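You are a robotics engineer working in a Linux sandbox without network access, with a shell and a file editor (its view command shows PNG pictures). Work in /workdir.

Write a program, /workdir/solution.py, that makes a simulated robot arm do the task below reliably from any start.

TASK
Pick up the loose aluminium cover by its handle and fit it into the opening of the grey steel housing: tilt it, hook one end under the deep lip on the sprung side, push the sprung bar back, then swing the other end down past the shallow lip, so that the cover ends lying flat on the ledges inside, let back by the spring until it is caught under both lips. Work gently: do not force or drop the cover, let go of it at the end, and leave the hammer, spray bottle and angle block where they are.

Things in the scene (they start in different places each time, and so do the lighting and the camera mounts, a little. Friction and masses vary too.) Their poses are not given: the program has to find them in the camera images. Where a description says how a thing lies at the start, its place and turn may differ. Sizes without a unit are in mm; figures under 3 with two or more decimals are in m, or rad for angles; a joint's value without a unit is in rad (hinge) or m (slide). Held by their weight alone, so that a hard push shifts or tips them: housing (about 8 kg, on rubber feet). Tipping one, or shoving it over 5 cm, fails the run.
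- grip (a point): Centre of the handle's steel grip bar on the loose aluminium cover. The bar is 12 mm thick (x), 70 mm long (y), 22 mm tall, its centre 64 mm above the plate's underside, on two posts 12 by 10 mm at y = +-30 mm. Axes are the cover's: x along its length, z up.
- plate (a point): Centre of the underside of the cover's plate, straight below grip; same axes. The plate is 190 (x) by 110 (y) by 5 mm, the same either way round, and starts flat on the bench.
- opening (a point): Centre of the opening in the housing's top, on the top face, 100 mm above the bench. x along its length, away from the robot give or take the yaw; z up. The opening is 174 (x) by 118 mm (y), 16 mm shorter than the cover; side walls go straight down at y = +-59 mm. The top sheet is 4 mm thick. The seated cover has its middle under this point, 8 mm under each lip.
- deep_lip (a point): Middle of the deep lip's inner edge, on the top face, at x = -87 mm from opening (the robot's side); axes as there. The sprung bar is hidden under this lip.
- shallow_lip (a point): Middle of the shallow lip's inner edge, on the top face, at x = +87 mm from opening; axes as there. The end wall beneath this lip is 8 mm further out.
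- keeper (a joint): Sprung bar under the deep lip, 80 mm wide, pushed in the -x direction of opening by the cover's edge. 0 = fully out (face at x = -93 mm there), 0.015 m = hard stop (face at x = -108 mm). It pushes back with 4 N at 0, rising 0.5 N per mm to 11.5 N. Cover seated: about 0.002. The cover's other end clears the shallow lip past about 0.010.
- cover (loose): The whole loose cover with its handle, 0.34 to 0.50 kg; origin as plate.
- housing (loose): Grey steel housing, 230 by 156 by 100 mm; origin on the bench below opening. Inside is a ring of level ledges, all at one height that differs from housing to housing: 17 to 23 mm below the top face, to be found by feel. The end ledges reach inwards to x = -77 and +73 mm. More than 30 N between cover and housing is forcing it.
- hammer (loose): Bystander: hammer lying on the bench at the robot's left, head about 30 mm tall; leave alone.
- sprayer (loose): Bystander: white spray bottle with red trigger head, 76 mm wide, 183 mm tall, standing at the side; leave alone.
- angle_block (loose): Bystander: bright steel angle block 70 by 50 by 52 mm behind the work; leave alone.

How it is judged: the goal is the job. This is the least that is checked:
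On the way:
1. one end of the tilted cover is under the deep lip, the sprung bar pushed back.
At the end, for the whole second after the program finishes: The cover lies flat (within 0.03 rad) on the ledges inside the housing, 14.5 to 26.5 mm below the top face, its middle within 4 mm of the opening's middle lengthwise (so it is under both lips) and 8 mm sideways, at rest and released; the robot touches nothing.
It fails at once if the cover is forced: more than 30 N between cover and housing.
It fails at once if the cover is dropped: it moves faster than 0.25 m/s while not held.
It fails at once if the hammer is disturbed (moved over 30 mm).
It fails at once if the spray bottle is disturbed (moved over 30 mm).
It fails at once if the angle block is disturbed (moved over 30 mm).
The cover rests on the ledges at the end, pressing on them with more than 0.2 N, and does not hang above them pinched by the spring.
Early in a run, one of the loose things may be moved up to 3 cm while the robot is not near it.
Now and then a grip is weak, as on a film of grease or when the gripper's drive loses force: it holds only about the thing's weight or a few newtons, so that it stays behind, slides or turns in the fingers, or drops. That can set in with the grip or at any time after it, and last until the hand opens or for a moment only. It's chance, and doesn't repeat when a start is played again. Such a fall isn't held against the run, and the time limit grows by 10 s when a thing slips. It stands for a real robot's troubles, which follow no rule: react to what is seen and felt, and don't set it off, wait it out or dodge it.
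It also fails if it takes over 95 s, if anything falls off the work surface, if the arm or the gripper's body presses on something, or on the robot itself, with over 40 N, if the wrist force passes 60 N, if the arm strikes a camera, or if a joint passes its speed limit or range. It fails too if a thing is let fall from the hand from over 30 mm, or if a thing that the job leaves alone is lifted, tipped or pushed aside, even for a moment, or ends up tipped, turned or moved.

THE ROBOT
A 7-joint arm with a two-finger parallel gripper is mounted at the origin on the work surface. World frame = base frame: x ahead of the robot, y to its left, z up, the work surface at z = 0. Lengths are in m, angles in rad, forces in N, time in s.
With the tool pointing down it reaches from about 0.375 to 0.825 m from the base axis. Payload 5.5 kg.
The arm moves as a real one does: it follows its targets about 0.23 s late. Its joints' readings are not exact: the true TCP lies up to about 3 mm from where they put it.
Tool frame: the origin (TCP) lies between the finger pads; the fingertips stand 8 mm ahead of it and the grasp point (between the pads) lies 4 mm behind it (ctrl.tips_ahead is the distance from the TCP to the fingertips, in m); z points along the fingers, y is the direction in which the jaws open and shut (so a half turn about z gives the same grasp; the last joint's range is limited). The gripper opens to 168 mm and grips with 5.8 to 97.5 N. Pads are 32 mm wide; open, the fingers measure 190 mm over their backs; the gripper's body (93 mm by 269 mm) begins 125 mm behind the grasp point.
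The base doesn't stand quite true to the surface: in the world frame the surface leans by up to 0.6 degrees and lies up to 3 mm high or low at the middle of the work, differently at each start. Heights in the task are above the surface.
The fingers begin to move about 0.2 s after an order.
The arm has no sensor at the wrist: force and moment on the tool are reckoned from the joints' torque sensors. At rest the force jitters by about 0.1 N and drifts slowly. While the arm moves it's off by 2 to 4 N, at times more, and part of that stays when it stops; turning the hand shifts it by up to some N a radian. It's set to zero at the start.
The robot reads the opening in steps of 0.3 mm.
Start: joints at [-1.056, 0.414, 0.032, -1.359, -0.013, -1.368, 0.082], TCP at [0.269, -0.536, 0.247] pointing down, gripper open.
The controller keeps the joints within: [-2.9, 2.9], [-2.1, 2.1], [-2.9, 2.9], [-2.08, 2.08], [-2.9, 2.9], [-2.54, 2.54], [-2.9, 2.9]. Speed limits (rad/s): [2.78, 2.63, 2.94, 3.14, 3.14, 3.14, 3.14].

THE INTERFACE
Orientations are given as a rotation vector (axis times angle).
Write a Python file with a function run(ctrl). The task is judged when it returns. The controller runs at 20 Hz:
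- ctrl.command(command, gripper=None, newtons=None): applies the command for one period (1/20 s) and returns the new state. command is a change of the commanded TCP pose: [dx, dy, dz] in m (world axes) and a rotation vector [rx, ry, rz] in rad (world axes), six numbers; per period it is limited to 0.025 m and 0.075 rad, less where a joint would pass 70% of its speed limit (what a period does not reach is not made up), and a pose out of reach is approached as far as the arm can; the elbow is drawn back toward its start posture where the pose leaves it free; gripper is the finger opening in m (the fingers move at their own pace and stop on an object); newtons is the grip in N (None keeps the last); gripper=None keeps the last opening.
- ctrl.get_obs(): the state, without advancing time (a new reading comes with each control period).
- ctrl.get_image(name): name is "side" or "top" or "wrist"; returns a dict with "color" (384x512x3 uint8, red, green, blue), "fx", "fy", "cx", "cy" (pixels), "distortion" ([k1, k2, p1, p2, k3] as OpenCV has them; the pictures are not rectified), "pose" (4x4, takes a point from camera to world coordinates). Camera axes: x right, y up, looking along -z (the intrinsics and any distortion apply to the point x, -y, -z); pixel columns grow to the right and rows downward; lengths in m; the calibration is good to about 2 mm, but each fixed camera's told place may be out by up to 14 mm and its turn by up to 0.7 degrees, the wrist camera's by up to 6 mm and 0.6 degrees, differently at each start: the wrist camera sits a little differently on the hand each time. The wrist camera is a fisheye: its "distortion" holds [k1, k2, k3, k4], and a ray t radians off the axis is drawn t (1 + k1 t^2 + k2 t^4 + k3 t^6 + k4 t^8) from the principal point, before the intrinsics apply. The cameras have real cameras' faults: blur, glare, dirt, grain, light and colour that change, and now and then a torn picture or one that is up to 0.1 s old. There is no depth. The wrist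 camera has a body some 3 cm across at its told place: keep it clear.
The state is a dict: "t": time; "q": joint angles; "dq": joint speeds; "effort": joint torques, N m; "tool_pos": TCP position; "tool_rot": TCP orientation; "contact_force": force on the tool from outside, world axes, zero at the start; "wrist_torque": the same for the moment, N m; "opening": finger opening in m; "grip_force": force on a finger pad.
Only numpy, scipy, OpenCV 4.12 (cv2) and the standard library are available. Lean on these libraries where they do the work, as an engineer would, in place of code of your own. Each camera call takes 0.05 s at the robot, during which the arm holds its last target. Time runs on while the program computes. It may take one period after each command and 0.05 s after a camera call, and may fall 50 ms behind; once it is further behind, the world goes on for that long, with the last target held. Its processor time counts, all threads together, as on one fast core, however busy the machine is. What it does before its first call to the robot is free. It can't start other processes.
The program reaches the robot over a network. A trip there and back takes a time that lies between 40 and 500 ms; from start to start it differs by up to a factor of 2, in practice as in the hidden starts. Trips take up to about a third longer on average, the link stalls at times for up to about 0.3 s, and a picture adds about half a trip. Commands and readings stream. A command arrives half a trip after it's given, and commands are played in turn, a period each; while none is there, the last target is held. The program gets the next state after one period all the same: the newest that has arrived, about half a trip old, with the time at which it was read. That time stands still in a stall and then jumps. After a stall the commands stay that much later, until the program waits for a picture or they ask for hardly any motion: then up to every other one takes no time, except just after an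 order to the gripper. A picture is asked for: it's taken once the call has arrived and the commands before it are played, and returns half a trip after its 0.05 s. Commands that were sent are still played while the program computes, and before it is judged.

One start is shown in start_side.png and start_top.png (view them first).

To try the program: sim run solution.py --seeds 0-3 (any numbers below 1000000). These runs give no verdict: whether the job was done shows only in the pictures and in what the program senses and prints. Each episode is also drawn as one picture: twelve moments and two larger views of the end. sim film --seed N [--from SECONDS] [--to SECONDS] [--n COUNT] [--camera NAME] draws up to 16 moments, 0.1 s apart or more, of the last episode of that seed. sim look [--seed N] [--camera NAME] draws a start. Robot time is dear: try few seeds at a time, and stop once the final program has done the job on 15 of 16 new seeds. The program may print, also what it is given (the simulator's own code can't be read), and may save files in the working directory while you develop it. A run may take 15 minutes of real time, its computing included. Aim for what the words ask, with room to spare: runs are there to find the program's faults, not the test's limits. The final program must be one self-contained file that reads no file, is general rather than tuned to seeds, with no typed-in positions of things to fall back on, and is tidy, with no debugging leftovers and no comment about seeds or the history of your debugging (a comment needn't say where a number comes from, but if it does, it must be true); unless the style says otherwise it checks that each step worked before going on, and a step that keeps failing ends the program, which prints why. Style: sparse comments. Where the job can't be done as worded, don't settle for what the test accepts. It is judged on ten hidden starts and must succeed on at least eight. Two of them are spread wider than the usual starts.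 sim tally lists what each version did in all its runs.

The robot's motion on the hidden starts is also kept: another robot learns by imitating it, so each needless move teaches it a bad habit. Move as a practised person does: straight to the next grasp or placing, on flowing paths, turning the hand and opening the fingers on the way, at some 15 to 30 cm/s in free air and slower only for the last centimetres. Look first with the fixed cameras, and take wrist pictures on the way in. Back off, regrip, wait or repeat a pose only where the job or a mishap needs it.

View /workdir/start_side.png

View /workdir/start_top.png

```bash
cd /workdir; ls -la; sim --help; sim run --help; sim look --help; sim film --help; nproc; python3 -V; python3 -c "import matplotlib; print(matplotlib.__version__)"
```

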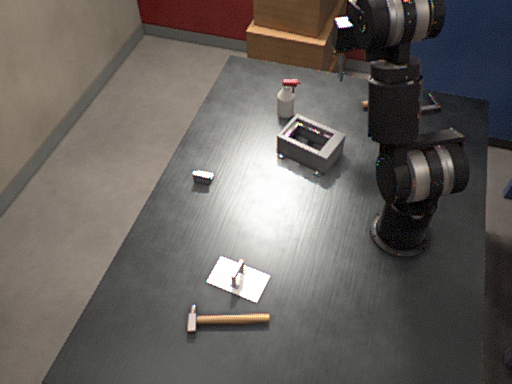

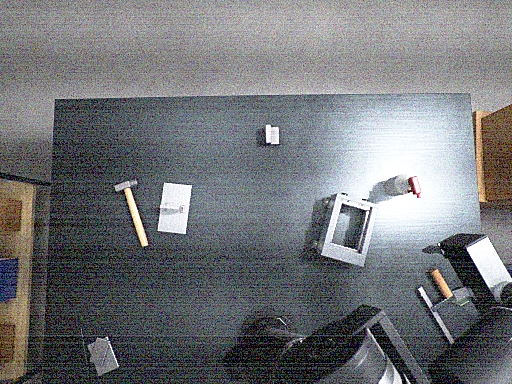

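```text
total 800
drwxr-xr-x  3 agent agent   4096 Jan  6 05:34 .
drwxr-xr-x 23 root  root    4096 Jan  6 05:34 ..
drwxr-xr-x  2 agent agent   4096 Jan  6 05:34 pics
-rw-r--r--  1 agent agent 300458 Jan  1  1970 start_side.png
-rw-r--r--  1 agent agent 499860 Jan  1  1970 start_top.png
usage: sim [-h] {run,look,film,tally} ...

positional arguments:
  {run,look,film,tally}

options:
  -h, --help            show this help message and exit
usage: sim run [-h] [--seeds SEEDS] [--film] program

positional arguments:
  program

options:
  -h, --help     show this help message and exit
  --seeds SEEDS
  --film
usage: sim look [-h] [--seed SEED] [--camera CAMERA]

options:
  -h, --help       show this help message and exit
  --seed SEED
  --camera CAMERA
usage: sim film [-h] [--seed SEED] [--from START] [--to STOP] [--n N]
                [--camera CAMERA]

options:
  -h, --help       show this help message and exit
  --seed SEED
  --from START
  --to STOP
  --n N
  --camera CAMERA
4
Python 3.13.15
Traceback (most recent call last):
  File "<string>", line 1, in <module>
    import matplotlib; print(matplotlib.__version__)
    ^^^^^^^^^^^^^^^^^
ModuleNotFoundError: No module named 'matplotlib'
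```

```bash
cd /workdir; mkdir -p data; cat > grab.py <<'E'
import pickle, time, numpy as np
def run(ctrl):
    o=ctrl.get_obs(); print(o, ctrl.tips_ahead, [a for a in dir(ctrl) if a[0]!='_'])
    d={'obs':o}
    for n in ['side','top','wrist','side','top']:
        im=ctrl.get_image(n); d.setdefault(n,[]).append(im); print(n, ctrl.get_obs()['t'])
    for n in ['side','top','wrist']:
        print({k:(np.round(v,4).tolist()) for k,v in d[n][0].items() if k!='color'})
    pickle.dump(d,open('data/g_%d.pkl'%(time.time()*1000),'wb'))
E
time sim run grab.py --seeds 0-1; ls data pics; time sim look --seed 2; sim tally
```

```text
seed 0: ran (2.93 s)
  peaks (forces smoothed over 0.04 s; joint_speed as a share of its limit): {'wrist_N': 0.04, 'joint_speed': 0.0}
  printed:
    {'t': 0.0, 'q': array([-1.05649906,  0.41456094,  0.03215302, -1.3597535 , -0.01312434,
           -1.3684054 ,  0.08150243]), 'dq': array([-0.00378512, -0.00167173, -0.00340506, -0.00068617,  0.0017986 ,
            0.00659532,  0.00016657]), 'effort': array([-2.70616012e-01, -6.95739918e+01, -3.66186642e+00,  2.90890491e+01,
           -1.75704683e+00,  2.70981141e-02,  1.19662374e-02]), 'tool_pos': array([ 0.26888924, -0.53609784,  0.24600451]), 'tool_rot': array([-2.67298480e+00,  1.64972733e+00,  1.21858955e-03]), 'contact_force': array([0., 0., 0.]), 'wrist_torque': array([-0.00277708, -0.00179632, -0.00417716]), 'grip_force': 0.0, 'opening': 0.16761600000000001} 0.008 ['MotionError', 'command', 'get_image', 'get_obs', 'tips_ahead']
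    side 0.2333
    top 0.5583
    wrist 0.8833
    side 1.2083
    top 1.5333
    {'fx': 489.92, 'fy': 489.92, 'cx': 255.5, 'cy': 189.4733, 'distortion': [0.0297, 0.0, 0.0, 0.0, 0.0], 'pose': [[-0.9426, 0.2679, -0.1993, 0.17], [-0.3335, -0.7269, 0.6003, 1.1014], [0.016, 0.6324, 0.7745, 1.4956], [0.0, 0.0, 0.0, 1.0]]}
    {'fx': 313.32, 'fy': 312.928, 'cx': 261.556, 'cy': 193.364, 'distortion': [-0.0528, 0.0621, 0.0002, 0.0004, -0.021], 'pose': [[-0.013, 0.994, -0.1084, 0.4229], [-0.9999, -0.0134, -0.0027, -0.0099], [-0.0042, 0.1083, 0.9941, 1.2257], [0.0, 0.0, 0.0, 1.0]]}
    {'fx': 335.44, 'fy': 335.2, 'cx': 255.5, 'cy': 191.5, 'distortion': [-0.012, 0.0, 0.0, 0.0], 'pose': [[-0.8941, 0.4356, 0.1043, 0.3246], [-0.4479, -0.8694, -0.2084, -0.6007], [-0.0001, -0.233, 0.9725, 0.4747], [0.0, 0.0, 0.0, 1.0]]}
seed 1: ran (3.62 s)
  peaks (forces smoothed over 0.04 s; joint_speed as a share of its limit): {'wrist_N': 0.07, 'joint_speed': 0.0}
  printed:
    {'t': 0.0, 'q': array([-1.05650436,  0.41455796,  0.03214667, -1.35975541, -0.01312635,
           -1.36840095,  0.08149952]), 'dq': array([-0.00321858, -0.0001606 ,  0.00381147,  0.00359165,  0.0024935 ,
            0.00224829,  0.00144652]), 'effort': array([ 4.59461314e-01, -8.86296722e+01, -3.34468763e+00,  2.90893642e+01,
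           -2.09213825e+00,  2.57612528e-02,  1.17465245e-02]), 'tool_pos': array([ 0.2688827 , -0.53610194,  0.24600597]), 'tool_rot': array([-2.67298398e+00,  1.64974119e+00,  1.21427069e-03]), 'contact_force': array([0., 0., 0.]), 'wrist_torque': array([ 0.00412207, -0.0094311 ,  0.00279029]), 'grip_force': 0.0, 'opening': 0.16761600000000001} 0.008 ['MotionError', 'command', 'get_image', 'get_obs', 'tips_ahead']
    side 0.3333
    top 0.7917
    wrist 1.2583
    side 1.7167
    top 2.1833
    {'fx': 489.92, 'fy': 489.92, 'cx': 255.5, 'cy': 189.4733, 'distortion': [0.0297, 0.0, 0.0, 0.0, 0.0], 'pose': [[-0.9548, 0.2277, -0.1908, 0.182], [-0.2971, -0.7365, 0.6077, 1.124], [-0.0021, 0.637, 0.7709, 1.5044], [0.0, 0.0, 0.0, 1.0]]}
    {'fx': 313.32, 'fy': 312.928, 'cx': 261.556, 'cy': 193.364, 'distortion': [-0.0528, 0.0621, 0.0002, 0.0004, -0.021], 'pose': [[-0.0199, 0.9937, -0.1103, 0.4055], [-0.9998, -0.0206, -0.0054, 0.0112], [-0.0077, 0.1102, 0.9939, 1.2387], [0.0, 0.0, 0.0, 1.0]]}
    {'fx': 335.44, 'fy': 335.2, 'cx': 255.5, 'cy': 191.5, 'distortion': [-0.012, 0.0, 0.0, 0.0], 'pose': [[-0.8941, 0.4357, 0.104, 0.3245], [-0.4479, -0.8696, -0.2079, -0.6007], [-0.0002, -0.2324, 0.9726, 0.4751], [0.0, 0.0, 0.0, 1.0]]}
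2 run
data:
g_1799215696001.pkl
g_1799215696416.pkl

pics:
picture: /workdir/pics/look_1.png
version 1, grab.py: 2 runs, on seeds 0-1; peak wrist force 0 N, highest fall 0 mm, largest shift of a thing to be left alone 0 mm
The program as it stands hasn't run.

real	0m5.742s
user	0m0.052s
sys	0m0.014s

real	0m1.773s
user	0m0.038s
sys	0m0.011s
```

```bash
cd /workdir; cat > grab.py <<'E'
import pickle, time, numpy as np
def run(ctrl):
    d={'obs':ctrl.get_obs()}
    for n in ['side','top','wrist']:
        d[n]=[ctrl.get_image(n)]
    f='data/g_%d.pkl'%(time.time()*1000); print(f, ctrl.get_obs()['t'])
    pickle.dump(d,open(f,'wb'))
E
sim run grab.py --seeds 2-11 | grep -E "seed|data"; cat > m.py <<'E'
import pickle,glob,cv2,numpy as np
D=[pickle.load(open(f,'rb')) for f in sorted(glob.glob('data/g_*'))]
for n in ['top','side','wrist']:
    I=[d[n][0]['color'][...,::-1] for d in D]
    cv2.imwrite('m_%s.png'%n,np.vstack([np.hstack(I[i:i+4]) for i in range(0,12,4)]))
E
python3 m.py
```

View /workdir/m_top.png

View /workdir/m_side.png

View /workdir/m_wrist.png

View /workdir/pics/look_1.png

```text
seed 2: ran (2.22 s)
    data/g_1799215912394.pkl 0.8333
seed 3: ran (2.33 s)
    data/g_1799215913044.pkl 0.9333
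seed 4: ran (2.72 s)
    data/g_1799215913301.pkl 1.275
seed 5: ran (2.57 s)
    data/g_1799215913313.pkl 1.1417
seed 6: ran (2.18 s)
    data/g_1799215915988.pkl 0.8
seed 7: ran (2.78 s)
    data/g_1799215917648.pkl 1.3333
seed 8: ran (2.43 s)
    data/g_1799215917469.pkl 1.0167
seed 9: ran (2.73 s)
    data/g_1799215917768.pkl 1.2833
seed 10: ran (2.26 s)
    data/g_1799215919563.pkl 0.8667
seed 11: ran (2.76 s)
    data/g_1799215921000.pkl 1.3167
```

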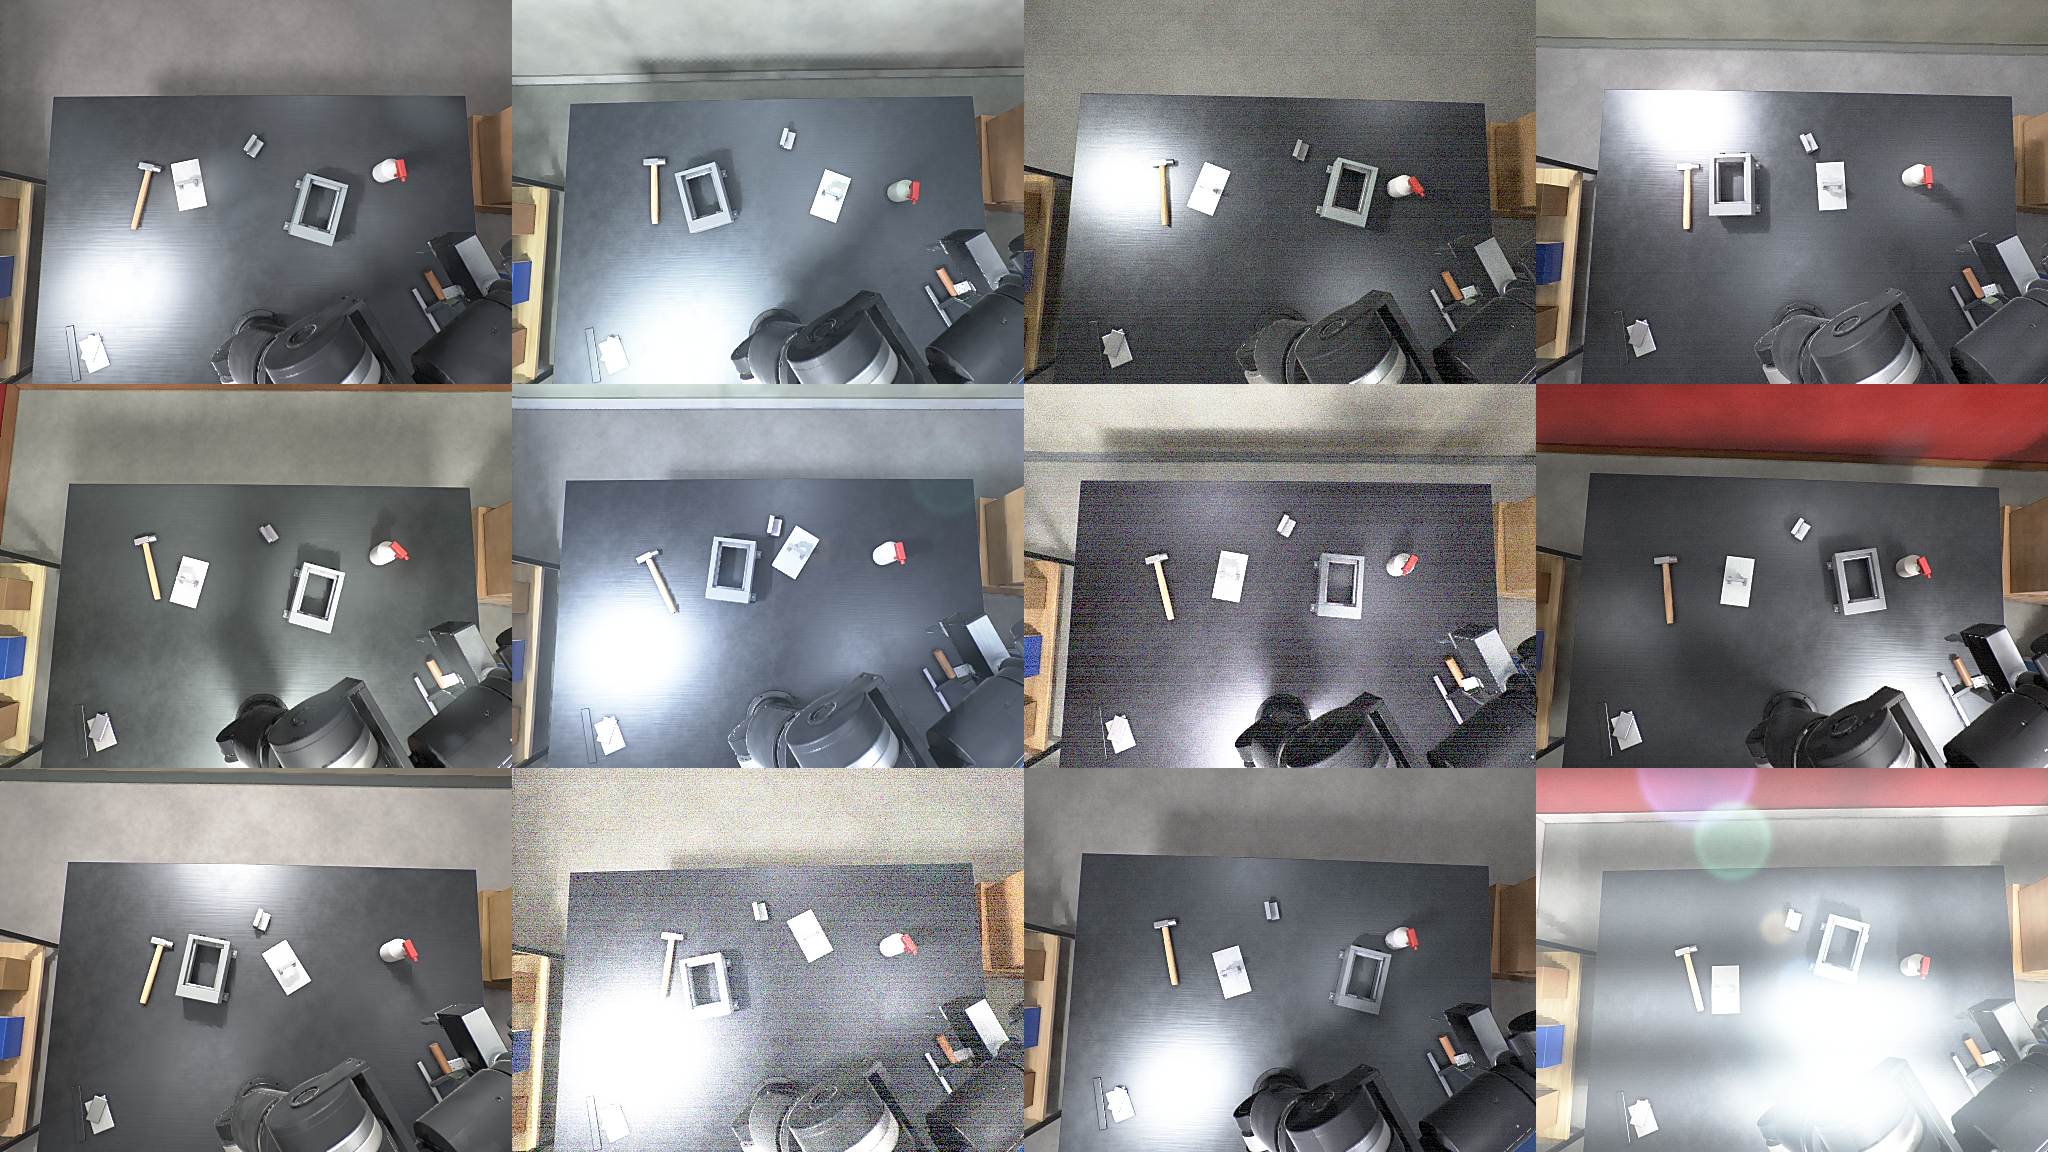

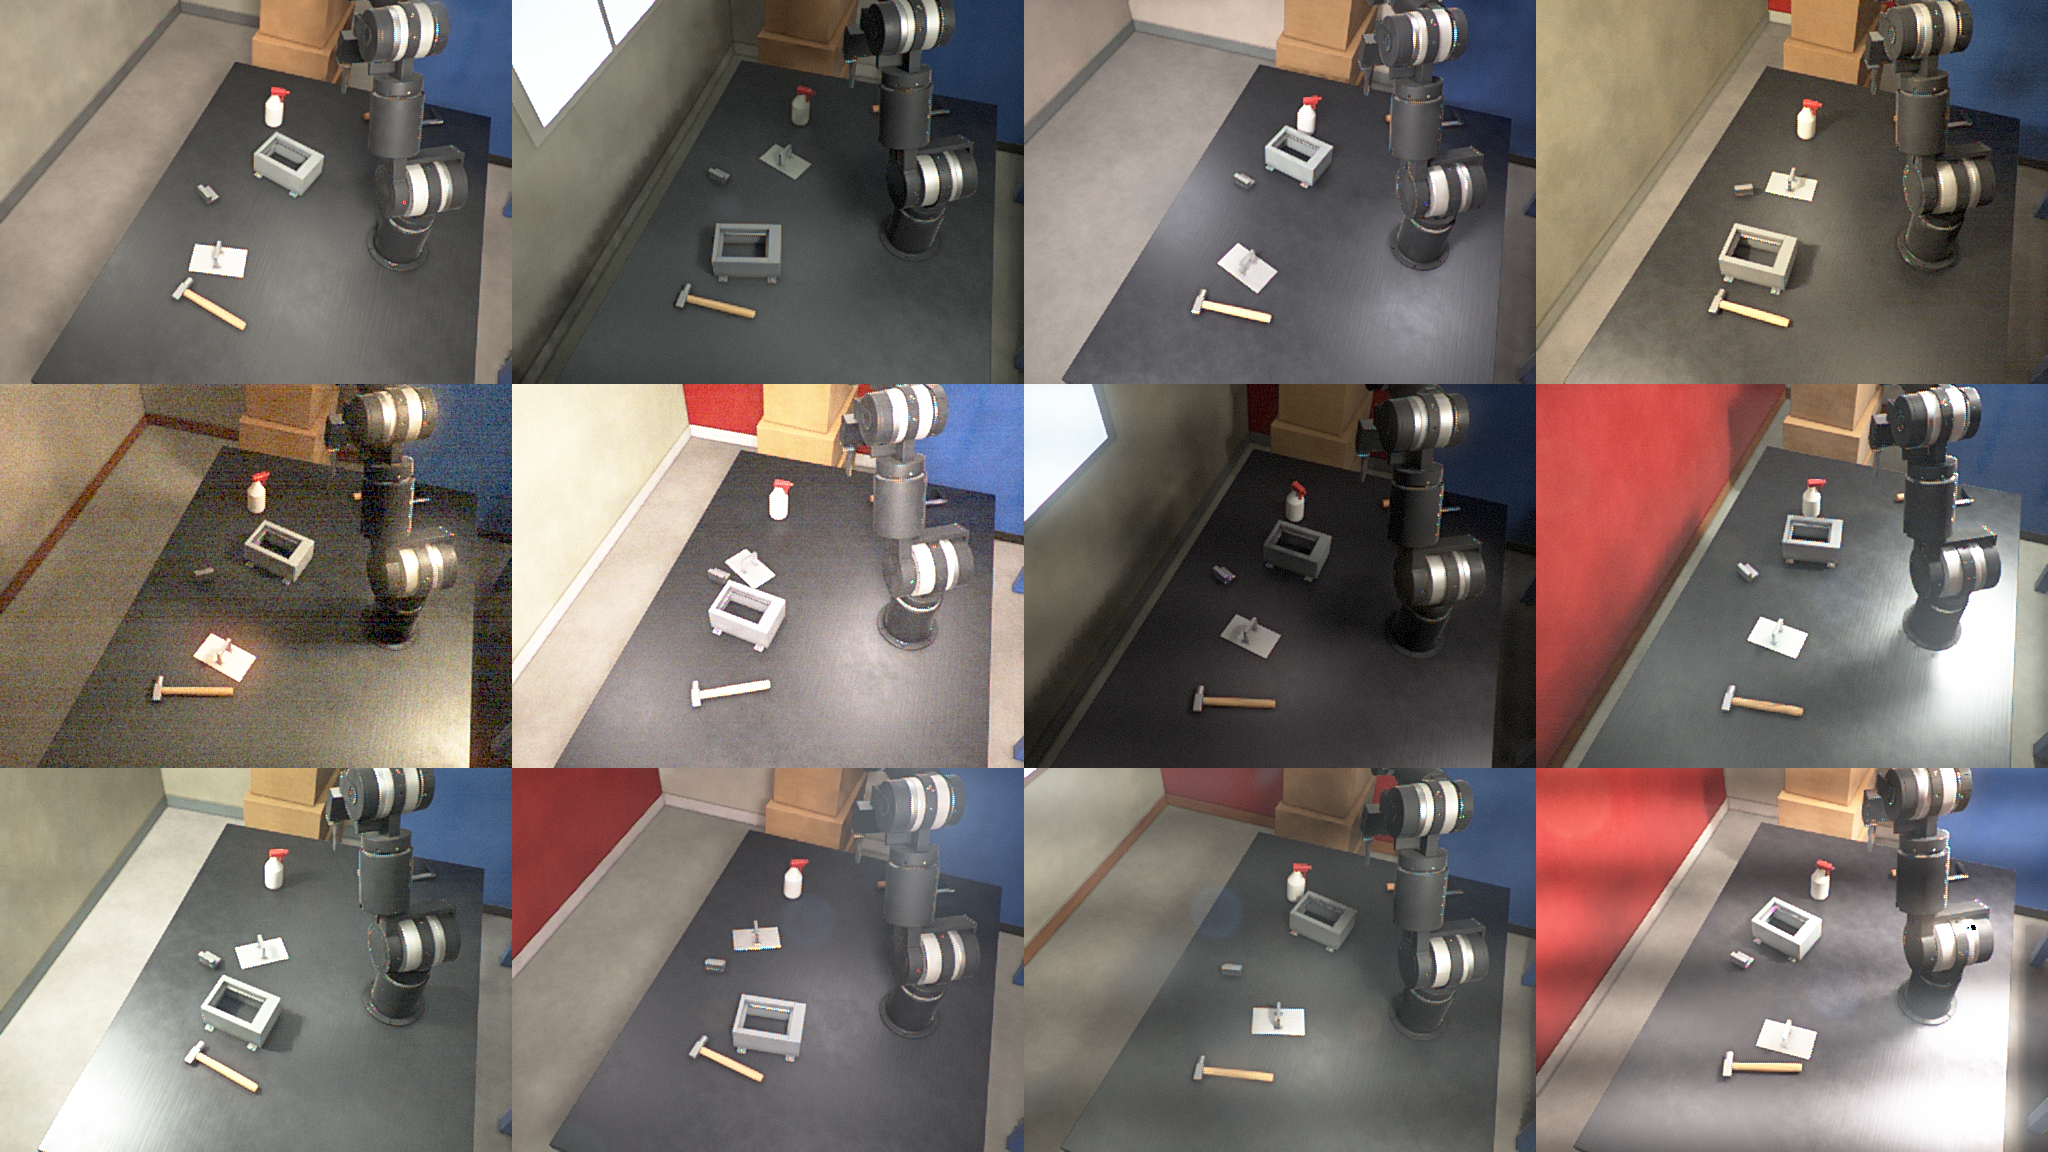

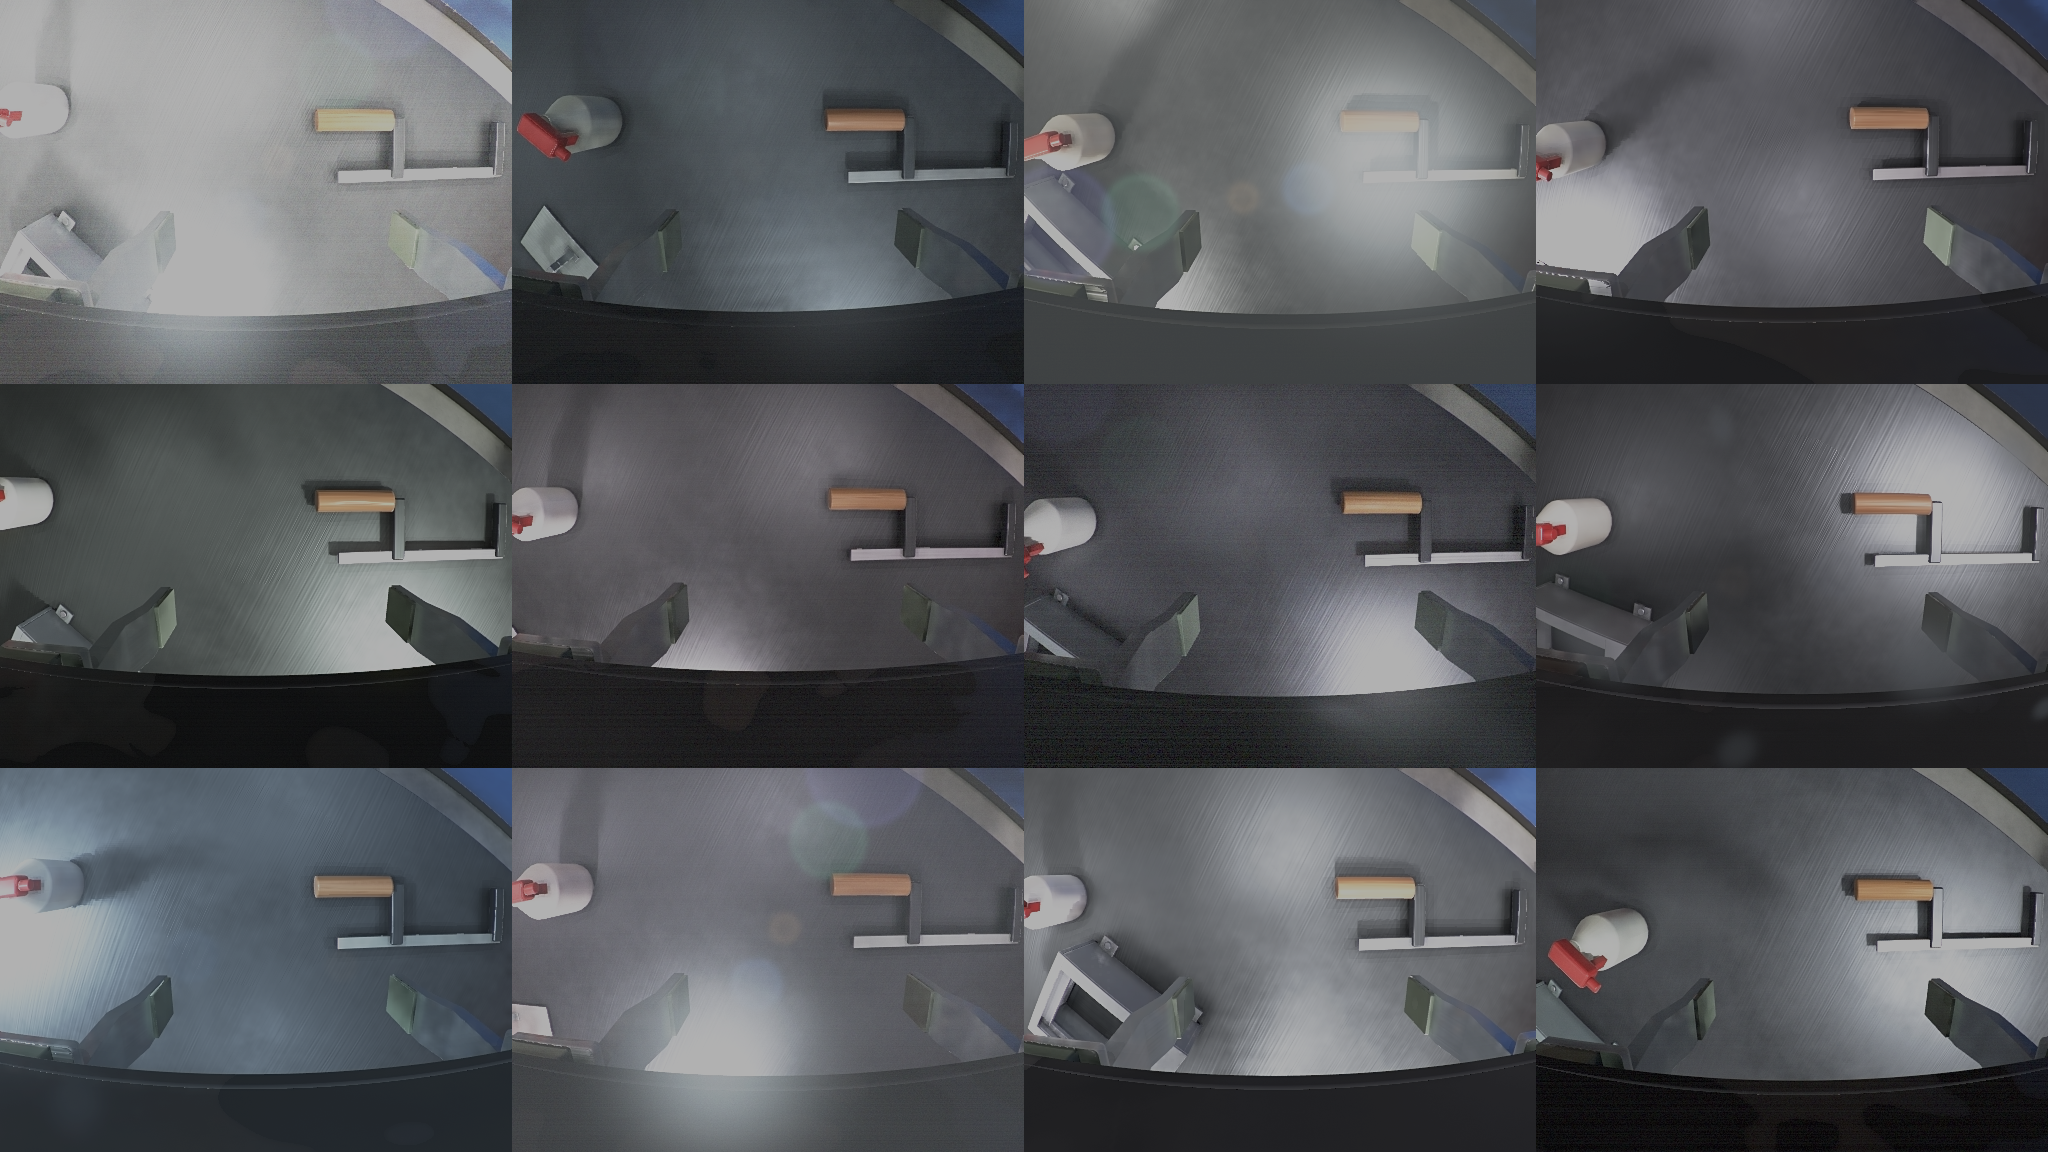

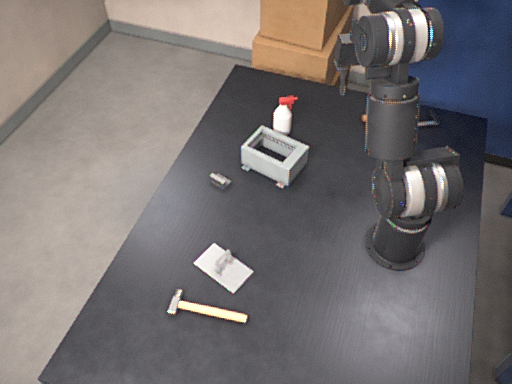

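```bash
cd /workdir; cat > vis.py <<'E'
import cv2
import numpy as np
from scipy.spatial.transform import Rotation

cv2.setNumThreads(1)

PLATE_X, PLATE_Y, PLATE_T = 0.095, 0.055, 0.005
GRIP_Z = 0.064
LIP_X, WALL_Y, TOP_Z = 0.087, 0.059, 0.100
CASE_BACK, CASE_FRONT, CASE_Y = -0.127, 0.103, 0.078

PLATE = (-PLATE_X, PLATE_X, PLATE_Y)
OPENING = (-LIP_X, LIP_X, WALL_Y)
CASE = (CASE_BACK, CASE_FRONT, CASE_Y)


def pose(position=(0, 0, 0), rotvec=(0, 0, 0)):
    T = np.eye(4)
    T[:3, :3] = Rotation.from_rotvec(rotvec).as_matrix()
    T[:3, 3] = position
    return T


inv = np.linalg.inv


def apply(T, points):
    return np.asarray(points) @ T[:3, :3].T + T[:3, 3]


def rotvec_of(T):
    return Rotation.from_matrix(T[:3, :3]).as_rotvec()


def yaw_of(T):
    return np.arctan2(T[1, 0], T[0, 0])


class Picture:
    def __init__(self, shot):
        self.color = shot["color"]
        self.grey = cv2.cvtColor(shot["color"].astype(np.float32), cv2.COLOR_RGB2GRAY)
        self.K = np.array([[shot["fx"], 0, shot["cx"]], [0, shot["fy"], shot["cy"]], [0, 0, 1.0]])
        self.D = np.array(shot["distortion"], float)
        self.lens = cv2.fisheye if len(self.D) == 4 else cv2
        self.pose = np.array(shot["pose"]) @ np.diag([1.0, -1, -1, 1])

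    def project(self, points):
        local = apply(inv(self.pose), points).reshape(-1, 1, 3)
        return self.lens.projectPoints(local, np.zeros(3), np.zeros(3), self.K, self.D)[0][:, 0]

    def plan_view(self, plane, cell, size):
        """The picture as it falls on the xy plane of a frame, centred on that frame."""
        half = cell * (size - 1) / 2
        grid = np.array([[cell, 0, -half], [0, cell, -half], [0, 0, 0], [0, 0, 1]])
        rays = (inv(self.pose) @ plane @ grid)[:3]
        maps = self.lens.initUndistortRectifyMap(self.K, self.D, inv(rays), np.eye(3), (size, size), cv2.CV_32FC1)
        return cv2.remap(self.grey, *maps, cv2.INTER_LINEAR, borderMode=cv2.BORDER_REPLICATE)


def outline_scores(picture, plane, rectangles, yaws, cell, size):
    """How well the rectangles' sides match edges, 0 to 1, for each yaw and each cell of the plane."""
    view = cv2.GaussianBlur(picture.plan_view(plane, cell, size), (0, 0), 0.9)
    gx, gy = cv2.Sobel(view, -1, 1, 0), cv2.Sobel(view, -1, 0, 1)
    strength = cv2.magnitude(gx, gy)
    scale = 0.5 * (strength + cv2.dilate(strength, np.ones((3, 3)))) + 1.5 * np.median(strength[::4, ::4]) + 2
    field = cv2.merge([gx / scale, gy / scale])
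    scores = []
    for yaw in yaws:
        turn = cv2.getRotationMatrix2D(((size - 1) / 2,) * 2, np.degrees(yaw), 1)
        along, across = cv2.split(cv2.transform(cv2.warpAffine(field, turn, (size, size)), turn[:, :2]))
        sides = []
        for x0, x1, y in np.array(rectangles) / cell:
            ends = np.abs(cv2.blur(along, (1, int(2 * y) - 1 | 1)))
            flanks = np.abs(cv2.blur(across, (int(x1 - x0) - 1 | 1, 1)))
            sides += [np.roll(ends, -round(x), 1) for x in (x0, x1)]
            sides += [np.roll(flanks, (-round(v), -round((x0 + x1) / 2)), (0, 1)) for v in (-y, y)]
        score = (sum(map(np.sqrt, sides)) / len(sides)) ** 2
        scores.append(cv2.warpAffine(score, turn, (size, size), flags=cv2.INTER_LINEAR | cv2.WARP_INVERSE_MAP))
    return np.array(scores)


def survey(pictures, rectangles, height, yaws, keep_clear=None):
    """Rough pose of a level outline within reach, where the fixed cameras agree on it."""
    cell, size, slack = 0.0045, 270, 4
    plane = pose((0.6, 0, height))
    axis = cell * (np.arange(size) - (size - 1) / 2)
    cells = apply(plane, np.dstack([*np.meshgrid(axis, axis), np.zeros((size, size))]))
    radius = np.hypot(cells[..., 0], cells[..., 1])
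    allowed = (radius > 0.33) & (radius < 0.87)
    if keep_clear is not None:
        allowed &= np.any(np.abs(apply(inv(keep_clear), cells)[..., :2]) > (0.15, 0.125), axis=2)
    maps = [outline_scores(p, plane, rectangles, yaws, cell, size) for p in pictures]
    kernel = np.ones((2 * slack + 1,) * 2, np.uint8)
    joint = np.array([sum(cv2.dilate(m[k], kernel) for m in maps) * allowed for k in range(len(yaws))])
    k, row, col = np.unravel_index(joint.argmax(), joint.shape)
    near = np.s_[max(row - slack, 0):row + slack + 1, max(col - slack, 0):col + slack + 1]
    peaks = np.array([m[k][near].max() for m in maps])
    places = [cells[near].reshape(-1, 3)[m[k][near].argmax()] for m in maps]
    j2=joint.max(0); j2[max(row-14,0):row+15,max(col-14,0):col+15]=0; print('  survey',peaks.round(2),'second',j2.max().round(2),'diff',((places[0]-places[-1])*1e3).round())#DBG
    return pose(np.average(places, axis=0, weights=peaks ** 2 + 1e-9), (0, 0, yaws[k])), peaks.mean()
E
cat > t1.py <<'E'
from vis import *
import pickle,glob,time
def rect(r,z=0): return np.array([[r[0],-r[2],z],[r[1],-r[2],z],[r[1],r[2],z],[r[0],r[2],z]])
tiles=[]
for f in sorted(glob.glob('data/g_*')):
    d=pickle.load(open(f,'rb')); P=[Picture(d[n][0]) for n in ('top','side')]
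    t=time.process_time()
    H,s=survey(P,[OPENING,CASE],TOP_Z,np.radians(np.arange(-60,61,4)))
    C,s2=survey(P,[PLATE],PLATE_T,np.radians(np.arange(-88,90,4)),H)
    print(H[:2,3].round(3),np.degrees(yaw_of(H)).round(),C[:2,3].round(3),np.degrees(yaw_of(C)).round(),time.process_time()-t)
    row=[]
    for p in P:
        for T,rs in((H,[OPENING,CASE]),(C,[PLATE])):
            im=cv2.resize(p.color[...,::-1],None,fx=2,fy=2)
            for r in rs: cv2.polylines(im,[(p.project(apply(T,rect(r)))*2+1).astype(np.int32)],True,(0,0,255))
            c=p.project(T[None,:3,3])[0]*2
            row.append(cv2.getRectSubPix(im,(200,200),tuple(c.round())))
    tiles.append(np.hstack(row))
cv2.imwrite('o.png',np.vstack([np.hstack(tiles[i:i+2]) for i in range(0,12,2)]))
E
python3 t1.py
```

View /workdir/o.png

```text
  survey [0.66 0.83] second 0.8 diff [ 18. -22.   0.]
  survey [0.86 0.86] second 1.06 diff [27. -9.  0.]
[ 0.488 -0.204] -16.0 [0.584 0.286] 12.0 0.4286867700000001
  survey [0.74 0.81] second 1.06 diff [ 0. 23.  0.]
  survey [0.84 0.83] second 0.89 diff [ 0. 22.  0.]
[0.539 0.274] 16.0 [ 0.53  -0.216] -20.0 0.33207289000000006
  survey [0.63 0.76] second 0.74 diff [ -9. -27.   0.]
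  survey [0.79 0.85] second 1.0 diff [-14. -14.   0.]
[ 0.581 -0.234] -16.0 [0.582 0.311] -20.0 0.3170048700000001
  survey [0.67 0.83] second 0.87 diff [0. 0. 0.]
  survey [0.87 0.79] second 0.98 diff [0. 4. 0.]
[0.566 0.268] 0.0 [ 0.566 -0.121] 4.0 0.3221942099999999
  survey [0.71 0.75] second 0.84 diff [-9. -9.  0.]
  survey [0.88 0.77] second 0.84 diff [ 0. -5.  0.]
[ 0.481 -0.186] -16.0 [0.53 0.31] -16.0 0.29698285
  survey [0.79 0.74] second 0.85 diff [-5. -9.  0.]
  survey [0.85 0.76] second 0.9 diff [ -4. -13.   0.]
[0.577 0.155] -8.0 [ 0.64  -0.086] -32.0 0.3075454390000001
  survey [0.58 0.72] second 0.69 diff [-9. -9.  0.]
  survey [0.81 0.78] second 0.86 diff [-14.  -9.   0.]
[ 0.536 -0.213] -4.0 [0.559 0.214] -8.0 0.3485395699999998
  survey [0.71 0.8 ] second 0.85 diff [ 9. 14.  0.]
  survey [0.86 0.81] second 1.03 diff [13. 13.  0.]
[ 0.539 -0.257] 8.0 [0.524 0.212] -4.0 0.3530858499999998
  survey [0.75 0.83] second 0.92 diff [-9. -9.  0.]
  survey [0.88 0.8 ] second 1.0 diff [ -4. -14.   0.]
[0.522 0.232] -8.0 [ 0.532 -0.073] 32.0 0.36826269000000034
  survey [0.4  0.79] second 0.66 diff [ 18. -27.   0.]
  survey [0.74 0.82] second 0.84 diff [ 18. -36.   0.]
[0.466 0.285] 12.0 [ 0.66  -0.122] 24.0 0.34614663999999973
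  survey [0.65 0.79] second 0.88 diff [  0. -31.   0.]
  survey [0.81 0.83] second 0.9 diff [  9. -18.   0.]
[ 0.467 -0.285] -12.0 [0.476 0.218] 20.0 0.3793902899999999
  survey [0.47 0.73] second 0.76 diff [-36.   0.   0.]
  survey [0.84 0.86] second 0.95 diff [-36.  -5.   0.]
[ 0.614 -0.151] -16.0 [0.445 0.306] 0.0 0.3317367899999999
```

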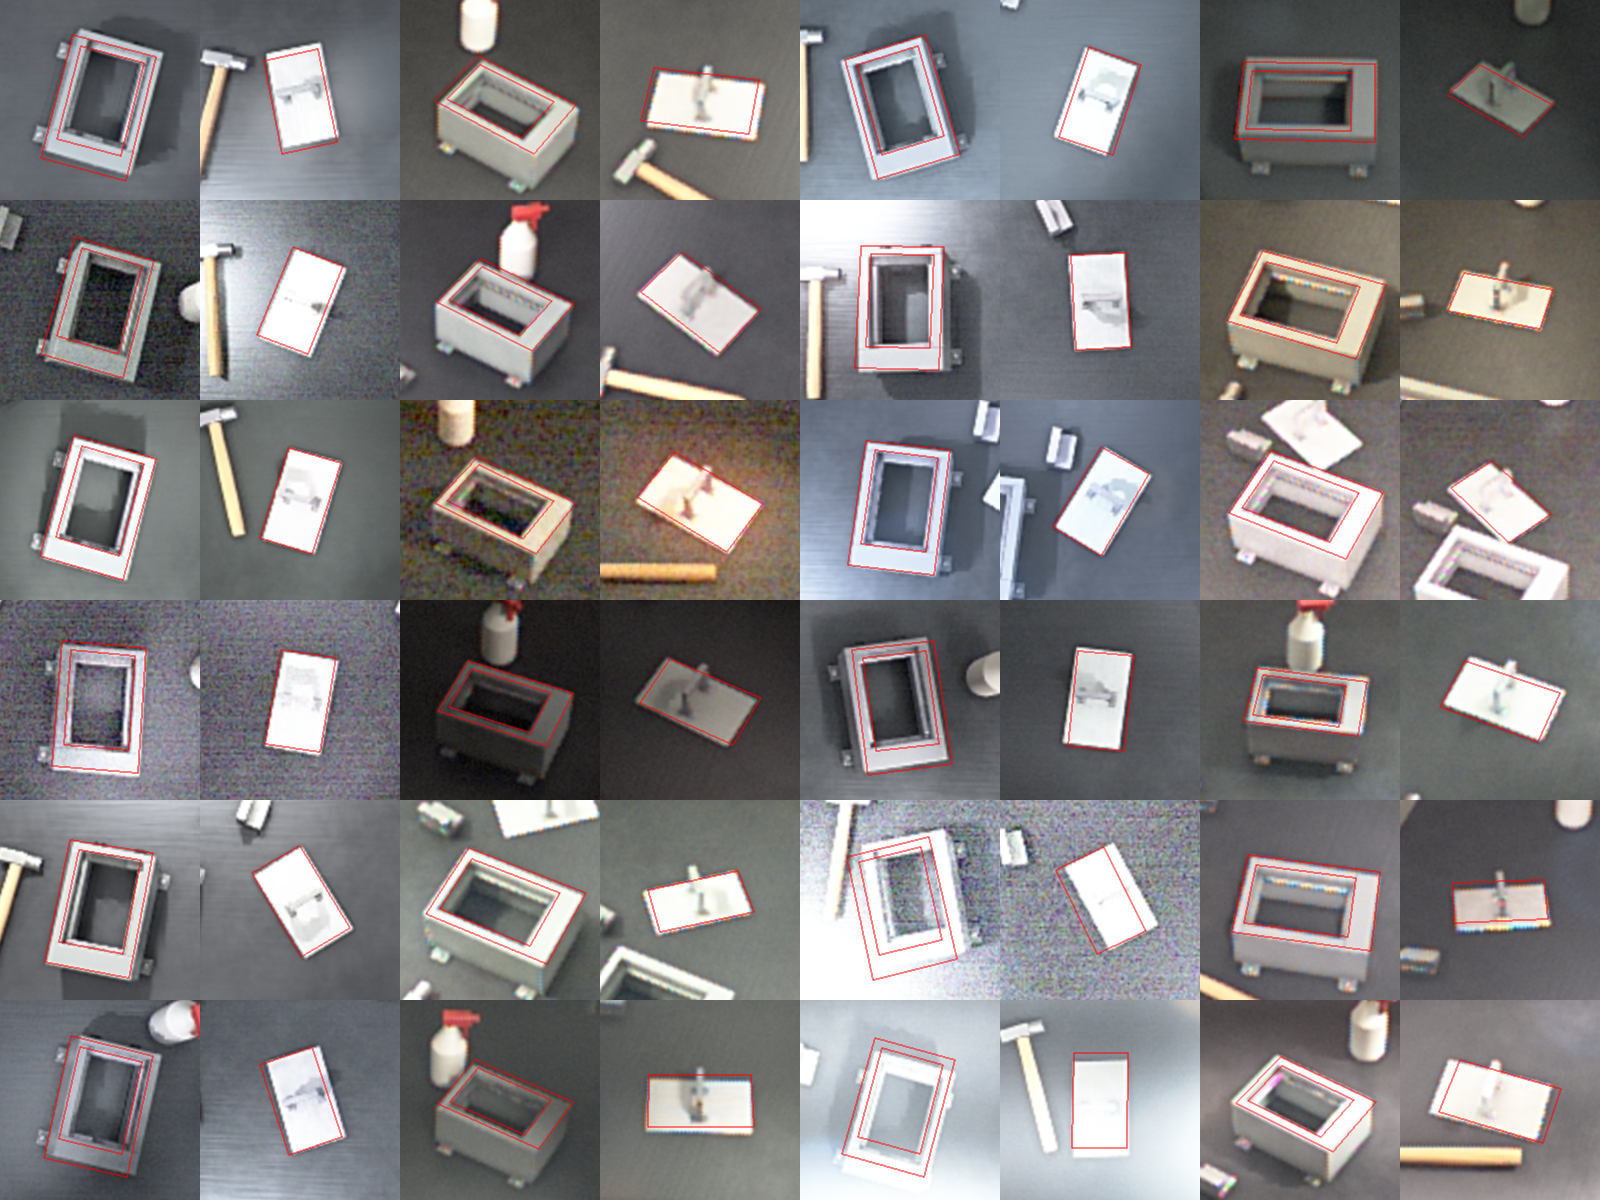

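```bash
cd /workdir; sed -i 's/0.0045, 270, 4/0.0045, 270, 5/' vis.py; cat > ex1.py <<'E'

import pickle,time
class Arm:
    def __init__(s,c):
        s.c=c; s.o=c.get_obs(); s.cmd=s.tool(); s.log=[]; s.pics=[]; s.tag=''
    def tool(s): return pose(s.o['tool_pos'],s.o['tool_rot'])
    def step(s,T,g=None,n=None):
        s.o=s.c.command(np.r_[T[:3,3]-s.cmd[:3,3],rotvec_of(T@inv(s.cmd))],g,n); s.cmd=T.copy(); s.log.append((s.tag,s.cmd,s.o))
    def move(s,T,v=0.25,g=None):
        A=s.cmd; d=T[:3,3]-A[:3,3]; r=rotvec_of(T@inv(A))
        n=int(20*max(0.6,1.5*np.linalg.norm(d)/v,1.5*np.linalg.norm(r)/0.9))
        for i in range(1,n+1):
            u=i/n;u=u*u*(3-2*u); P=pose(rotvec=r*u)@A; P[:3,3]=A[:3,3]+d*u; s.step(P,g); g=None
    def wait(s,n,g=None,f=None):
        for i in range(n): s.step(s.cmd,g,f); g=f=None
    def pic(s,n):
        im=s.c.get_image(n); s.o=s.c.get_obs(); s.pics.append((s.tag,n,im,s.o,s.cmd)); return Picture(im)
def local(p,G,rects):
    yaws=np.radians(np.arange(-10,11,2)); m=outline_scores(p,G,rects,yaws,0.002,201)[:,70:131,70:131]
    k,r,c=np.unravel_index(m.argmax(),m.shape); print('local',m.max(),k,r,c)
    return G@pose(((c-30)*.002,(r-30)*.002,0),(0,0,yaws[k]))
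def run(ctrl):
    a=Arm(ctrl); P=[a.pic(n) for n in('top','side')]
    H,s=survey(P,[OPENING,CASE],TOP_Z,np.radians(np.arange(-60,61,4)))
    C,s2=survey(P,[PLATE],PLATE_T,np.radians(np.arange(-88,90,4)),H)
    D=pose(rotvec=(0,0,-np.pi/2))@pose(rotvec=(np.pi,0,0))
    up=lambda z:pose((0,0,z))
    try:
        a.tag='toH'; a.move(H@up(.12)@D,g=0.05); p=a.pic('wrist'); a.wait(6); p=a.pic('wrist'); H=local(p,H,[OPENING,CASE])
        a.tag='toC'; a.move(C@up(.14)@D); p=a.pic('wrist'); a.wait(6); p=a.pic('wrist'); C=local(p,C,[PLATE])@up(-.005)
        G=up(.059)@D
        a.tag='down'; a.move(C@G); a.wait(6); a.pic('wrist')
        a.tag='close'; a.wait(25,0.0,80); a.pic('wrist')
        a.tag='lift'; a.move(C@up(.14)@G); a.wait(12)
        a.tag='carry'; a.move(H@pose((.015,0,.035),(0,-.2,0))@G); a.wait(12); a.pic('wrist')
        a.tag='flat'; a.move(H@up(.010)@G); a.wait(15); a.pic('wrist')
        a.tag='probe'; f0=a.o['contact_force'].copy()
        for i in range(200):
            a.step(up(-.0001)@a.cmd)
            if a.o['contact_force'][2]-f0[2]>7: break
        a.tag='hold'; a.wait(12)
        a.tag='back'
        for i in range(40): a.step(up(.0001)@a.cmd)
        for ax,sg in((0,-1),(0,1)):
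            a.tag='slide'
            for i in range(30): a.step(H@pose((sg*.0004,0,0))@inv(H)@a.cmd)
            a.tag='hold'; a.wait(12)
    finally:
        f='data/e_%d.pkl'%(time.time()*1000); print(f); pickle.dump(dict(log=a.log,pics=a.pics,H=H,C=C),open(f,'wb'))
E
cat vis.py ex1.py > exp.py; time sim run exp.py --seeds 0-3
```

```text
seed 0: ran (33.28 s, 0.42 s of it while the program computed)
  peaks (forces smoothed over 0.04 s; joint_speed as a share of its limit): {'wrist_N': 32.67, 'joint_speed': 0.3}
  printed:
      survey [0.66 0.83] second 0.9 diff [ 18. -22.   0.]
      survey [0.86 0.86] second 1.06 diff [27. -9.  0.]
    local 0.46009722 5 26 34
    local 0.7194701 5 36 36
    data/e_1799216027030.pkl
seed 1: ran (37.23 s, 0.42 s of it while the program computed)
  peaks (forces smoothed over 0.04 s; joint_speed as a share of its limit): {'wrist_N': 37.25, 'joint_speed': 0.21}
  printed:
      survey [0.75 0.82] second 1.09 diff [ 0. 23.  0.]
      survey [0.84 0.83] second 0.93 diff [ 0. 22.  0.]
    local 0.61258596 5 28 36
    local 0.7626957 5 19 38
    data/e_1799216033497.pkl
seed 2: ran (34.19 s, 0.43 s of it while the program computed)
  peaks (forces smoothed over 0.04 s; joint_speed as a share of its limit): {'wrist_N': 26.77, 'joint_speed': 0.27}
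  printed:
      survey [0.62 0.74] second 0.75 diff [ -9. -27.   0.]
      survey [0.8  0.85] second 1.06 diff [-14. -14.   0.]
    local 0.6541998 6 36 24
    local 0.78149045 5 25 21
    data/e_1799216027026.pkl
seed 3: ran (37.87 s, 0.41 s of it while the program computed)
  peaks (forces smoothed over 0.04 s; joint_speed as a share of its limit): {'wrist_N': 2.97, 'joint_speed': 0.23}
  printed:
      survey [0.67 0.83] second 1.04 diff [0. 0. 0.]
      survey [0.87 0.79] second 0.98 diff [0. 4. 0.]
    local 0.51791185 6 34 29
    local 0.59787995 5 39 20
    data/e_1799216033195.pkl
seed 0 drawn, picture: /workdir/pics/film_16_0.png
seed 1 drawn, picture: /workdir/pics/film_16_1.png
seed 2 drawn, picture: /workdir/pics/film_16_2.png
seed 3 drawn, picture: /workdir/pics/film_16_3.png
4 run

real	0m33.942s
user	0m0.032s
sys	0m0.006s
```

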